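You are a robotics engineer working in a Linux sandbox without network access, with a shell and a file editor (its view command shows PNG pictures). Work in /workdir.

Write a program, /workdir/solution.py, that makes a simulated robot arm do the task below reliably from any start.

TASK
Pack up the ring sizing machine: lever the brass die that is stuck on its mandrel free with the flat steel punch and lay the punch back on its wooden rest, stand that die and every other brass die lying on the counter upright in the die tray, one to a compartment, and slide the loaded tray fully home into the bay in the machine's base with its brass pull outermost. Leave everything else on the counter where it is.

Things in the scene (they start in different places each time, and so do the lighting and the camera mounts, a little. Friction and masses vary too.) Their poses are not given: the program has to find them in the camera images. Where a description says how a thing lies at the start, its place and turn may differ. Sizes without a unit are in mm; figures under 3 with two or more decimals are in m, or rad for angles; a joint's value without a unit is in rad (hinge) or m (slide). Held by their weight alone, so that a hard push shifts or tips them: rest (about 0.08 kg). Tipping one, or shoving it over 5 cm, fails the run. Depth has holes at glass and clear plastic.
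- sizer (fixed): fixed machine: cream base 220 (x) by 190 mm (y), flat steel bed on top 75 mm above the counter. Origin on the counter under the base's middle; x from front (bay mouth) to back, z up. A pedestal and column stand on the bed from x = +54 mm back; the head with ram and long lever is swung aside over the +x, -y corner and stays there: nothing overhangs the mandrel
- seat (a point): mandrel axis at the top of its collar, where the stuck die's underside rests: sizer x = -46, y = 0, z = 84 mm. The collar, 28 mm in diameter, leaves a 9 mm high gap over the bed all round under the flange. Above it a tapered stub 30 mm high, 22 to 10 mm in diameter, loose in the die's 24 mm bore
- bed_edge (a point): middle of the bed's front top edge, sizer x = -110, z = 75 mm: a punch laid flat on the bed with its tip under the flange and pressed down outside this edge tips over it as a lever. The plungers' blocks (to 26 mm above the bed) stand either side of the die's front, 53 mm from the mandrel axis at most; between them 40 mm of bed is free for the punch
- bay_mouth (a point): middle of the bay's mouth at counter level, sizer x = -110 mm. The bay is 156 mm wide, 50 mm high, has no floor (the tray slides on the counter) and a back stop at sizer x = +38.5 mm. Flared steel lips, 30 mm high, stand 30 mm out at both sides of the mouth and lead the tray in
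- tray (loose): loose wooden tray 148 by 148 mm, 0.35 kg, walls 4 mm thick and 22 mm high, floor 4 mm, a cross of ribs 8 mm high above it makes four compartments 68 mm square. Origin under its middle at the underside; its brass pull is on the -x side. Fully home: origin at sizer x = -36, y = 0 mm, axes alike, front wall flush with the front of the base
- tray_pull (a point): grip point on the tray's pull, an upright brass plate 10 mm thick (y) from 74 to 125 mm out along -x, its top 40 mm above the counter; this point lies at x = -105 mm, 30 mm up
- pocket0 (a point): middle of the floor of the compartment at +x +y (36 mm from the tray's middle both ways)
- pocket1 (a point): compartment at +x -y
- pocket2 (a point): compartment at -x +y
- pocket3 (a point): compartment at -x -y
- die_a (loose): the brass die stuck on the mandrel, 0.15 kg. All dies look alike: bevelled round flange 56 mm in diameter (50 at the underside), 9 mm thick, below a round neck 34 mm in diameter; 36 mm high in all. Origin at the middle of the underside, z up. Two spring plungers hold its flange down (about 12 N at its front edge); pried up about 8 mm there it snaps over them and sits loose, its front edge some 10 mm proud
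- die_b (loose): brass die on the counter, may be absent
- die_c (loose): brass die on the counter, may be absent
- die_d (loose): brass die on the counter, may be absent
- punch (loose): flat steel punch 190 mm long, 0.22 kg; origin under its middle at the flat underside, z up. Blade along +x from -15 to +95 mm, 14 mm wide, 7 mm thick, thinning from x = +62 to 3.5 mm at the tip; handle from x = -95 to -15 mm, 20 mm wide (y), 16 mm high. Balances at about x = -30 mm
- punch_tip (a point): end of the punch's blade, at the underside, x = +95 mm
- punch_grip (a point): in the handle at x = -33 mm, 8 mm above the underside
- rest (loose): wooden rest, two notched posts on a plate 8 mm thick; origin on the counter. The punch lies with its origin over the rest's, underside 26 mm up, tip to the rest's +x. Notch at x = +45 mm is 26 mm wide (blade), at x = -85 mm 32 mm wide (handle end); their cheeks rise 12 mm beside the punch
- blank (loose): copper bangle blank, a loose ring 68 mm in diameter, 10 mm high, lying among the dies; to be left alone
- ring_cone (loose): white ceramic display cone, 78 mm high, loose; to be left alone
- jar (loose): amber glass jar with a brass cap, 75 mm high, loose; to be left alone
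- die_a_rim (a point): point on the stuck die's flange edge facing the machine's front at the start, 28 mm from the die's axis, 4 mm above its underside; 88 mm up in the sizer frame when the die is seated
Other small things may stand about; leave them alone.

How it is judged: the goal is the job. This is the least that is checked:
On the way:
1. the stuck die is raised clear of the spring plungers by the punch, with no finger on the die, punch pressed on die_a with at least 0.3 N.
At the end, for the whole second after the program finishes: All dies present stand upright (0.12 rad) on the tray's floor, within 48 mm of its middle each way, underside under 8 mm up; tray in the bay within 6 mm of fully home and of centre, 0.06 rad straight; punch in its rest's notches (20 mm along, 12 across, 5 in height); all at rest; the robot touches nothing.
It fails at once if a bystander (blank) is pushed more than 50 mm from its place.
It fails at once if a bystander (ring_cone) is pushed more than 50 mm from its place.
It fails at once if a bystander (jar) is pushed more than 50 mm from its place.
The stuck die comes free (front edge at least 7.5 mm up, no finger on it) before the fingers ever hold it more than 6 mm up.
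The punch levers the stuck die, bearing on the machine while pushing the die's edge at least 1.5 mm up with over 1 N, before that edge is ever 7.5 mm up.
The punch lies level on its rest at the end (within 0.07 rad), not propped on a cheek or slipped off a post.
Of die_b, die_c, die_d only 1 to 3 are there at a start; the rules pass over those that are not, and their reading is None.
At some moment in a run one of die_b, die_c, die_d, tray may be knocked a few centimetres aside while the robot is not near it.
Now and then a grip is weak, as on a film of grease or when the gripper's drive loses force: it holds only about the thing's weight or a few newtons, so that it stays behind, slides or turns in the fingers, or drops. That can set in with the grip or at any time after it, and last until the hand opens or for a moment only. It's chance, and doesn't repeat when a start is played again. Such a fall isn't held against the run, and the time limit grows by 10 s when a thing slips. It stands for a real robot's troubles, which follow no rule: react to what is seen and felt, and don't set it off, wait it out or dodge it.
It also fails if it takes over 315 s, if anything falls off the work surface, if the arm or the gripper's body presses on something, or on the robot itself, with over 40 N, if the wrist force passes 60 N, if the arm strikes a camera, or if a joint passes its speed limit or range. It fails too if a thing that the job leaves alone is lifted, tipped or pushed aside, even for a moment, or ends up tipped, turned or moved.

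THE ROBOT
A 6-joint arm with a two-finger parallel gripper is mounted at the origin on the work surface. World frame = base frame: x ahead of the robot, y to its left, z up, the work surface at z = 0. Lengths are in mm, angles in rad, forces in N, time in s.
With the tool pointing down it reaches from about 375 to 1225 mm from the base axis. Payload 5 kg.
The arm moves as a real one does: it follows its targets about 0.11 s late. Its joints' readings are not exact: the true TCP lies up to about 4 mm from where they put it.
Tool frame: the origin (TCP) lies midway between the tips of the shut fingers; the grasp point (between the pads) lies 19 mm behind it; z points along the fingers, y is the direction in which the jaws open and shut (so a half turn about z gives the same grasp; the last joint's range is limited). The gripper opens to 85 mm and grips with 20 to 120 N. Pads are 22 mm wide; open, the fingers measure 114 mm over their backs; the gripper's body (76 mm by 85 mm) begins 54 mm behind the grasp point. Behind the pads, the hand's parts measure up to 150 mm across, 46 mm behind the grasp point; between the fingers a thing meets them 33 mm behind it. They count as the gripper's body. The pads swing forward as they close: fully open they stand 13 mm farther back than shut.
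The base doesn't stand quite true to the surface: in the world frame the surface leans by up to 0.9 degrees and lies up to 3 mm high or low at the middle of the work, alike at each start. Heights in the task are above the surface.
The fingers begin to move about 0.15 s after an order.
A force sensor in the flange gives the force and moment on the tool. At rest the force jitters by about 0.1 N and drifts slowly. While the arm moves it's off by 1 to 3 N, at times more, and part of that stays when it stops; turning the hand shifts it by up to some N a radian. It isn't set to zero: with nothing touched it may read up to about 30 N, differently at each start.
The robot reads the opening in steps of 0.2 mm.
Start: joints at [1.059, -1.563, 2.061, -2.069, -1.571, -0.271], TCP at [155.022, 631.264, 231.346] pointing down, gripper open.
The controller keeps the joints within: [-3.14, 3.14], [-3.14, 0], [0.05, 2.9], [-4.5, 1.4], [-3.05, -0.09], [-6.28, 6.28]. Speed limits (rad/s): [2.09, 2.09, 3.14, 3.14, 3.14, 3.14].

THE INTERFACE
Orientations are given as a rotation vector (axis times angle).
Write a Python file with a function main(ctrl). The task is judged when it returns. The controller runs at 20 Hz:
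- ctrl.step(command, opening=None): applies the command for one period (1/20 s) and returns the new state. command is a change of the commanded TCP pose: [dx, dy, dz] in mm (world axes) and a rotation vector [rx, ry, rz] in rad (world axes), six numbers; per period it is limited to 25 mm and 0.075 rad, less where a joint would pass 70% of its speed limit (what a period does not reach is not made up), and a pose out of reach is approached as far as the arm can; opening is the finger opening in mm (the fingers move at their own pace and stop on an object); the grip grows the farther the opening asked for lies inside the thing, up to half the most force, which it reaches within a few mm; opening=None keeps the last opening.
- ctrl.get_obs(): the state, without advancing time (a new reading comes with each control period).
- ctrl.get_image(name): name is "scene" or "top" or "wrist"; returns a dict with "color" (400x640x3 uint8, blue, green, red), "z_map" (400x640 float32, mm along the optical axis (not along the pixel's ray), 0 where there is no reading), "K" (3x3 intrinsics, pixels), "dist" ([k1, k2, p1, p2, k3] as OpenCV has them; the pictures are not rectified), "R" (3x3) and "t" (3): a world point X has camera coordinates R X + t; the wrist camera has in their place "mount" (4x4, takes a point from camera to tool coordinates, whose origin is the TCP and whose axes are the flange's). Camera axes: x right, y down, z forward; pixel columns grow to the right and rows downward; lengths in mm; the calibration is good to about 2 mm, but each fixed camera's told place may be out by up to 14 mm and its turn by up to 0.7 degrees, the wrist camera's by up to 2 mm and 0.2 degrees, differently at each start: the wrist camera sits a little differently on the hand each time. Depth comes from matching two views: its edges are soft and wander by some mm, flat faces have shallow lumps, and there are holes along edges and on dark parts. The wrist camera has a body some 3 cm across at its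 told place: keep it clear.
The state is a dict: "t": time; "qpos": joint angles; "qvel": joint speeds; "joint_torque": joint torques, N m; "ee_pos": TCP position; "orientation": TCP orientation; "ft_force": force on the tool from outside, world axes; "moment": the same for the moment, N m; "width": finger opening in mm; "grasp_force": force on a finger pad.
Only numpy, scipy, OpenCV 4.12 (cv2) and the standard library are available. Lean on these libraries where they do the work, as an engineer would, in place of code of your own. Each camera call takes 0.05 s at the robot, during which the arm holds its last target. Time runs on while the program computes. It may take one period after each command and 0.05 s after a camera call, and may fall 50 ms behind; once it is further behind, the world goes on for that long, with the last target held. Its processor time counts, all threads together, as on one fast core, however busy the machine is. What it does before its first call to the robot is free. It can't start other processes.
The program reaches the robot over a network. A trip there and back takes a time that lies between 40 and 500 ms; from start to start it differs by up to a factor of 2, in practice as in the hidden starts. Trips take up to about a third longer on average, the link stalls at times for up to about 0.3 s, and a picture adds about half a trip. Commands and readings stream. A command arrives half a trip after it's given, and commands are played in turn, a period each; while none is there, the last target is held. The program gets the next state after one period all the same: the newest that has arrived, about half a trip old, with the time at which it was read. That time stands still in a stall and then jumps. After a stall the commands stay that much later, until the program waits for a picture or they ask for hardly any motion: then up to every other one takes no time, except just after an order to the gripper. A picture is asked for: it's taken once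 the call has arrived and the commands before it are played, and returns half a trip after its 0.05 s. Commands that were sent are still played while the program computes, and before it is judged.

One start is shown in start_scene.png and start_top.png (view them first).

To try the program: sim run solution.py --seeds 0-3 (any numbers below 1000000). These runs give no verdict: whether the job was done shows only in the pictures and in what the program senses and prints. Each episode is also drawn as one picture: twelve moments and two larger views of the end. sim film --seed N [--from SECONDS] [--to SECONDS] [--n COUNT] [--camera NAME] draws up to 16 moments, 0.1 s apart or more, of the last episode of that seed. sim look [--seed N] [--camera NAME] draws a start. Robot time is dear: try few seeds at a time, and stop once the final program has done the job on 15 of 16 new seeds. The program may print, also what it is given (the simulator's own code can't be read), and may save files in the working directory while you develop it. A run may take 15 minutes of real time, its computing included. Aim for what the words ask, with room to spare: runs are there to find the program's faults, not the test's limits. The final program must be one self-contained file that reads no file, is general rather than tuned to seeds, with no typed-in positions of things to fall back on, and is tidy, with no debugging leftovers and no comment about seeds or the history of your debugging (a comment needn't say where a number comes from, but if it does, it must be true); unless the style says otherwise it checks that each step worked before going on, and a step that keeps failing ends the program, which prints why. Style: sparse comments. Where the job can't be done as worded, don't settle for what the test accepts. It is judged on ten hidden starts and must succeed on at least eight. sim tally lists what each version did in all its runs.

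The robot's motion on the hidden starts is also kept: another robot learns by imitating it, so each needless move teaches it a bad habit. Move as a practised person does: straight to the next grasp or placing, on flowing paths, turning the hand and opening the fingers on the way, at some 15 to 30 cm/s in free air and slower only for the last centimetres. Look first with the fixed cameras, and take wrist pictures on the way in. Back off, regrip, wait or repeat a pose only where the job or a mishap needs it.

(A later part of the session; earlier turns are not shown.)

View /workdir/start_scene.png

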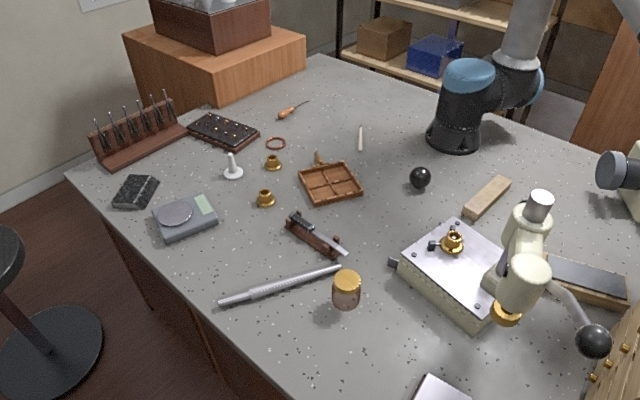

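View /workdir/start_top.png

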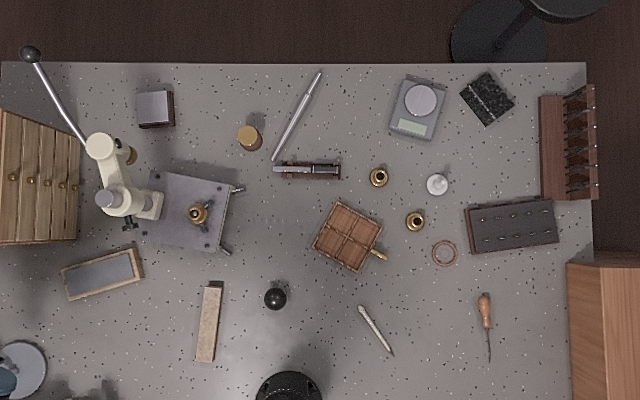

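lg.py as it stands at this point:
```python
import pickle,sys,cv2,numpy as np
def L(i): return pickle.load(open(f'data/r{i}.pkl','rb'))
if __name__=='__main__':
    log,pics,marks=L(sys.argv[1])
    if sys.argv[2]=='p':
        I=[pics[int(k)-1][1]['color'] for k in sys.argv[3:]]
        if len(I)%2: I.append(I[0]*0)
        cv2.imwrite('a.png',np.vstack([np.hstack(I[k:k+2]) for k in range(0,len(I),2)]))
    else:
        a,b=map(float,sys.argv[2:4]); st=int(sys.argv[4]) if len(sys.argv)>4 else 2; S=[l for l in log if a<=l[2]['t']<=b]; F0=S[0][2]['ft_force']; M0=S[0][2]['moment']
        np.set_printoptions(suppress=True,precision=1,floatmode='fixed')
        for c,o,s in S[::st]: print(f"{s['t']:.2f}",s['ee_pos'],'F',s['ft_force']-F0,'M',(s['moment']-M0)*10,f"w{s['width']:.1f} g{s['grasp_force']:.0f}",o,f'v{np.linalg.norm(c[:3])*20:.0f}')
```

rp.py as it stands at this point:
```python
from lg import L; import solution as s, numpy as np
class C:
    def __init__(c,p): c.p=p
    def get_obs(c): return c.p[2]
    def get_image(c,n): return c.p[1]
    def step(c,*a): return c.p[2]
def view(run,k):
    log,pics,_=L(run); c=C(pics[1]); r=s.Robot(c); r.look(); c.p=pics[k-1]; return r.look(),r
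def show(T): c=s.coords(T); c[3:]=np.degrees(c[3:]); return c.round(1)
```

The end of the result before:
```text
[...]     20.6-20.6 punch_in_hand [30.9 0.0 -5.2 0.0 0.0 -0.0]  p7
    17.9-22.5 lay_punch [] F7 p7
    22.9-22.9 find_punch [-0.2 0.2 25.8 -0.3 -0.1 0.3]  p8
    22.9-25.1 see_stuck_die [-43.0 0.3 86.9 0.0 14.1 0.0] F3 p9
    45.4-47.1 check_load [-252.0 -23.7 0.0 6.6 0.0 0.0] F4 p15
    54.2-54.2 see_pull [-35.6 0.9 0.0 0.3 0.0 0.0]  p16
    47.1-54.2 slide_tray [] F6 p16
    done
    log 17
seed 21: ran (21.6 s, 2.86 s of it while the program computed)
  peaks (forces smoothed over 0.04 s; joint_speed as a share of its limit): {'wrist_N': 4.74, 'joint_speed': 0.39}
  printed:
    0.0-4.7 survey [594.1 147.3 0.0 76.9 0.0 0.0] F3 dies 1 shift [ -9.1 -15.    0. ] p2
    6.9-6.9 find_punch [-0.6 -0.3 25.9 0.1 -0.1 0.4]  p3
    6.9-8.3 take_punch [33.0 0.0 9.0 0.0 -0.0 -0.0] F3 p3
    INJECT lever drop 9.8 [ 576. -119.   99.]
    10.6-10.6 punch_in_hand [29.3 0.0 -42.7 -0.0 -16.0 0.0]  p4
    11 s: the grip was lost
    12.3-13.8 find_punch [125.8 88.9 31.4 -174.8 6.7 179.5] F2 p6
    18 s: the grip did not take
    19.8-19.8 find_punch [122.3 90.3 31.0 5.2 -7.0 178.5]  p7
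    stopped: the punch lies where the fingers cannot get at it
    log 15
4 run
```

```bash
cd /workdir; python3 - <<'E'
from lg import L; import cv2,numpy as np
I=[L(r)[1][k-1][1]['color'] for r,k in ((16,5),(16,6),(16,-0),(18,6),(15,6),(15,7))]
cv2.imwrite('a.png',np.vstack([np.hstack(I[k:k+2]) for k in range(0,6,2)]))
E
sim film --seed 19 --from 16.8 --to 18.6 --n 8 --camera wrist
```

View /workdir/a.png

```text
picture: /workdir/pics/part_1_19.png
```

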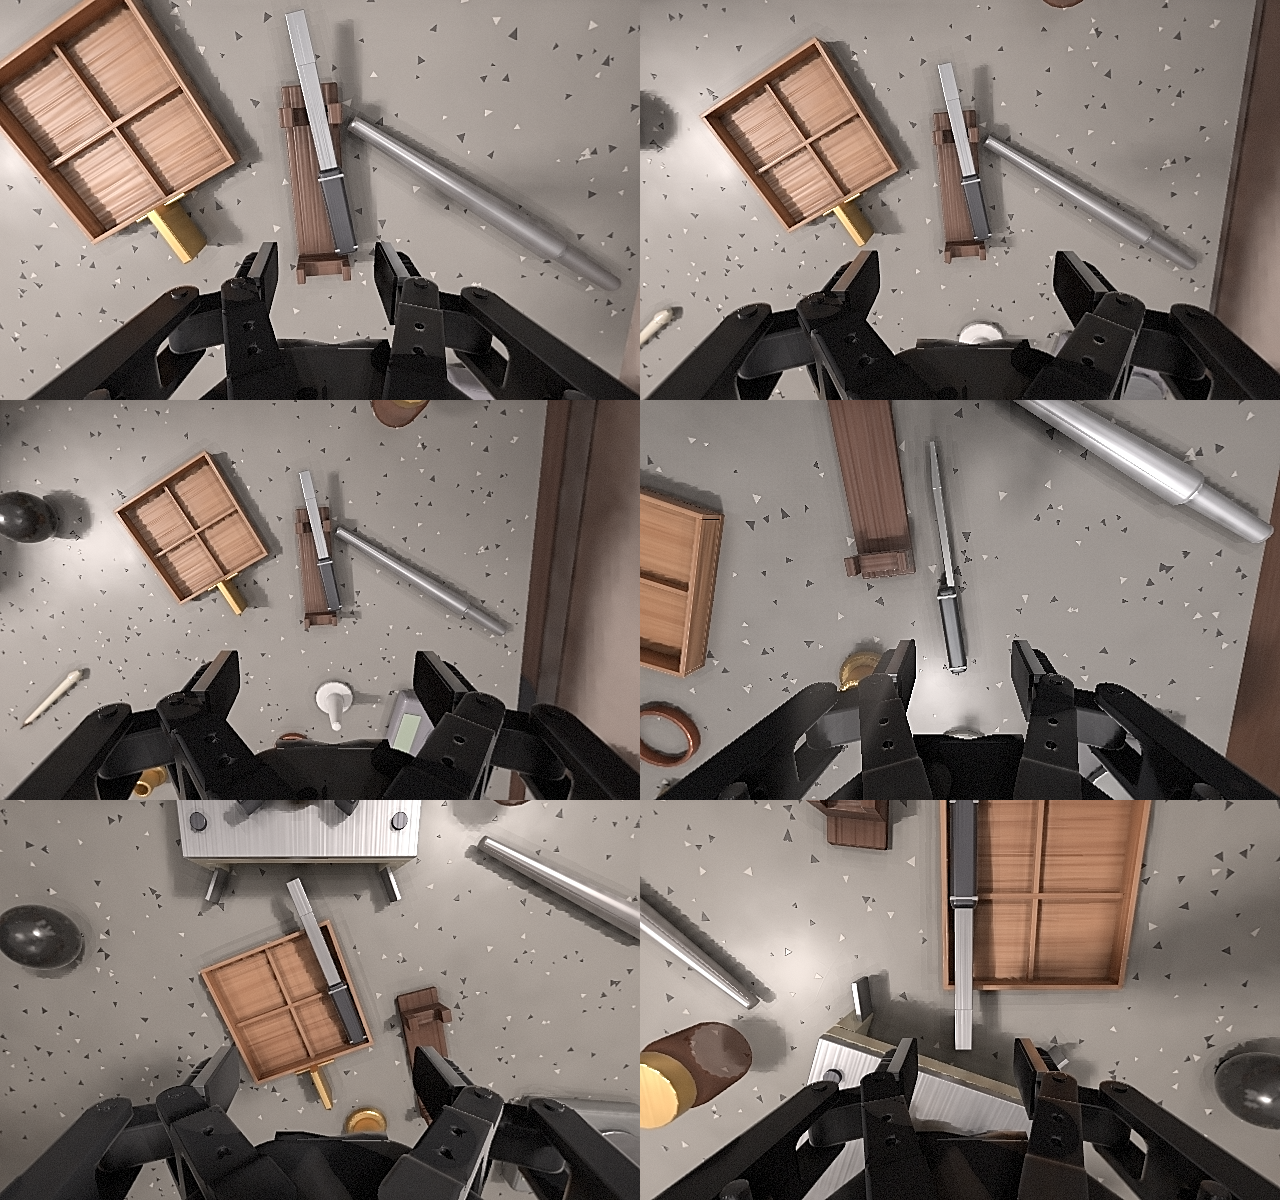

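View /workdir/pics/part_1_19.png

```bash
cd /workdir; cat >> rp.py <<'E'
def job(run):
    log,pics,_=L(run); c=C(pics[0]); j=s.Job(c); j.robot.move=lambda *a,**k:setattr(c,'p',pics[1]); j.survey()
    c.p=pics[2]; j.rest=j.robot.look().locate(s.LOADED_REST,j.rest,30,.2)
    def look(k): c.p=pics[k-1]; return j.robot.look()
    return j,look
E
python3 - <<'E'
from rp import *; from numpy.linalg import inv
for run,k in ((16,5),(16,6),(18,6),(15,6),(15,7),(17,5),(11,4)):
    j,look=job(run); v=look(k); print(run,k, 'rest moved',show(inv(j.rest)@v.align(s.REST,j.rest)))
    steel=j.strays(v)&~v.brass; pts,firm=v.pts[steel],v.pts[steel&v.steady]
    groups=[g for g in s.clusters(firm,100) if np.ptp(g,axis=0).max()>45][:2]; print([len(g) for g in groups]); R=[]
    for roll in (0,np.pi/2,-np.pi/2,np.pi):
        for g in groups:
            for st in j.punch_starts(g,roll):
                p=s.fit(s.PUNCH,st,pts)[0]; d=abs(s.PUNCH.distance(p,firm)); x=np.unique(s.local(p,firm[d<1.5])[:,0]//8)
                R.append(((d<1).sum(),(d<1.5).sum(),(d<12).sum(),(x<-2).sum(),(x>=0).sum(),show(inv(j.rest)@p)))
    for r in sorted(R,key=lambda r:-r[0])[:7]: print('  ',*r)
E
```

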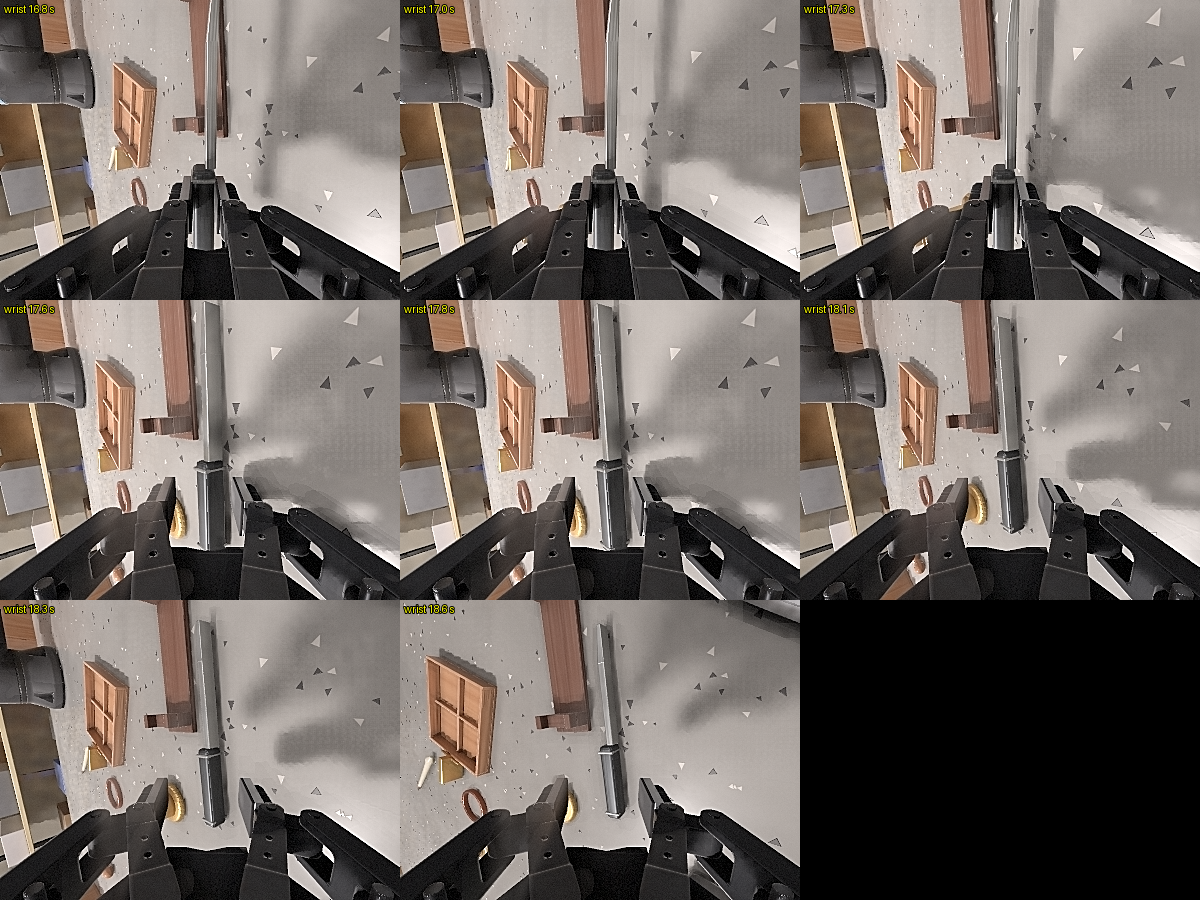

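```text
16 5 rest moved [-4.7  6.2  0.   4.7  0.   0. ]
[1124]
   842 947 1004 10 12 [  13.3   -1.2   31.1   12.7   -4.6 -179.9]
   833 935 1022 10 12 [  13.7    0.3   31.3 -165.5    4.5 -179.3]
   827 935 1004 10 12 [ 16.6  -0.4  31.4  12.6  -4.6 179.6]
   827 937 1023 10 12 [  13.9    0.5   31.2 -165.6    4.5 -178.6]
   594 781 1002 11 12 [ 21.3  -5.9  24.6  14.9  -5.8 -99.3]
   590 758 996 10 11 [18.8  6.6 24.5 10.6 -5.9 98.3]
   584 757 997 10 12 [13.2  5.4 24.1 10.4 -5.9 98.6]
16 6 rest moved [-5.1  6.2  0.   4.5  0.   0. ]
[543]
   449 508 555 10 12 [  13.     0.4   31.2 -165.3    4.6  179.9]
   444 512 543 10 12 [  13.8   -1.3   31.2   12.3   -4.7 -179. ]
   442 508 543 10 12 [  14.3   -2.4   31.2 -168.9    4.5  177.5]
   439 512 543 10 12 [  17.    -0.7   31.4   12.3   -4.7 -178.9]
   431 513 543 10 12 [  19.1   -1.    31.5 -168.1    4.6   -1.4]
   326 425 543 10 11 [ 21.6  -5.8  24.2  14.8  -6.  -95.6]
   322 419 543 10 12 [ 19.5  -6.4  24.   14.8  -6.  -95.9]
18 6 rest moved [-0.5 -0.2  0.  -0.1  0.   0. ]
[614, 510]
   569 639 748 10 7 [-120.5  169.9   13.8  154.3   -1.4   90.5]
   508 550 598 0 12 [-4.860e+01  1.354e+02  1.500e+01  1.544e+02  1.000e-01  9.070e+01]
   492 546 611 10 3 [-52.1 137.   14.4 -25.6  -2.3 -91.1]
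   434 554 790 10 7 [-117.   177.2   21.4  155.8    0.3  179.5]
   426 492 510 10 12 [-98.1 -55.9  10.    1.6  -0.2 -90. ]
   424 492 510 10 12 [-98.1 -55.9  10.    1.6  -0.2 -90.1]
   403 477 510 10 12 [-98.  -45.1  10.4  -2.8   0.   94.6]
15 6 rest moved [-0.4 -0.9  0.   0.4  0.   0. ]
[498]
   421 480 498 9 12 [ 120.8   89.8   30.9    7.8   -6.8 -179.6]
   419 476 498 10 11 [ 121.8   88.5   31.1 -174.4    6.7  179.7]
   417 474 498 10 12 [ 124.8   88.9   31.4 -174.4    6.7  179.5]
   416 477 498 11 11 [ 130.4   91.2   32.1    7.5   -6.8 -179.8]
   326 425 498 10 11 [132.7  85.2  24.7   9.1  -8.1 -95.5]
   318 402 498 10 11 [131.2  97.4  24.9   4.8  -8.   97.2]
   315 409 498 9 12 [123.6  83.8  23.6   9.2  -8.2 -95.9]
15 7 rest moved [-0.8 -0.5  0.  -0.2  0.   0. ]
[1099]
   936 1067 1099 9 12 [121.3  90.2  31.    5.6  -7.  178.5]
   925 1059 1099 10 11 [129.4  91.   32.    5.6  -6.9 178.3]
   912 1028 1099 10 12 [ 126.3   90.6   31.6 -173.7    6.8 -179.5]
   911 1050 1099 10 11 [ 122.    87.3   31.1 -176.2    6.8  179.2]
   900 1041 1099 9 12 [ 128.4   88.9   31.9 -175.2    6.8 -179.8]
   884 1023 1099 10 11 [ 120.4   91.3   31.  -173.     6.8 -178.8]
   701 902 1099 10 11 [131.5  84.3  24.5   7.5  -8.3 -94.4]
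17 5 rest moved [0.1 0.8 0.  0.1 0.  0. ]
[752]
   657 724 758 10 12 [ 4.430e+01  1.537e+02  1.610e+01  3.500e+00 -7.600e+00  1.000e-01]
   655 724 758 10 12 [ 44.4 153.7  16.1   3.5  -7.6  -0. ]
   543 673 754 10 12 [  42.8  153.8   23.8 -175.8    5.7   -0.3]
   398 534 756 10 12 [ 44.8 157.8  18.6   1.1  -4.8  81.8]
   392 535 756 10 12 [ 44.6 157.9  18.6   1.1  -4.8  82. ]
   389 522 758 10 12 [  44.1  155.2   28.5 -174.8    2.1 -179.7]
   387 513 758 10 12 [  43.4  155.2   28.4 -174.8    2.1 -179.5]
11 4 rest moved [ 0.1  0.3  0.  -0.   0.   0. ]
[983]
   853 952 986 10 12 [ 0.2  1.3 26.   0.3 -0.1  1.3]
   842 951 986 10 12 [ 0.2  1.3 26.   0.2 -0.1  0.9]
   709 868 983 10 12 [   0.6    1.2   33.8 -179.9   -1.8   -0.5]
   542 718 983 10 12 [  3.1  -3.8  28.5   2.3   2.8 -85.4]
   541 721 983 10 12 [  3.3  -3.7  28.6   2.1   2.8 -85.9]
   522 703 985 10 12 [ 2.8  5.6 28.3 -2.3  2.6 81.9]
   519 697 989 10 12 [   1.2    3.1   38.4 -178.6   -5.5 -179.5]
```

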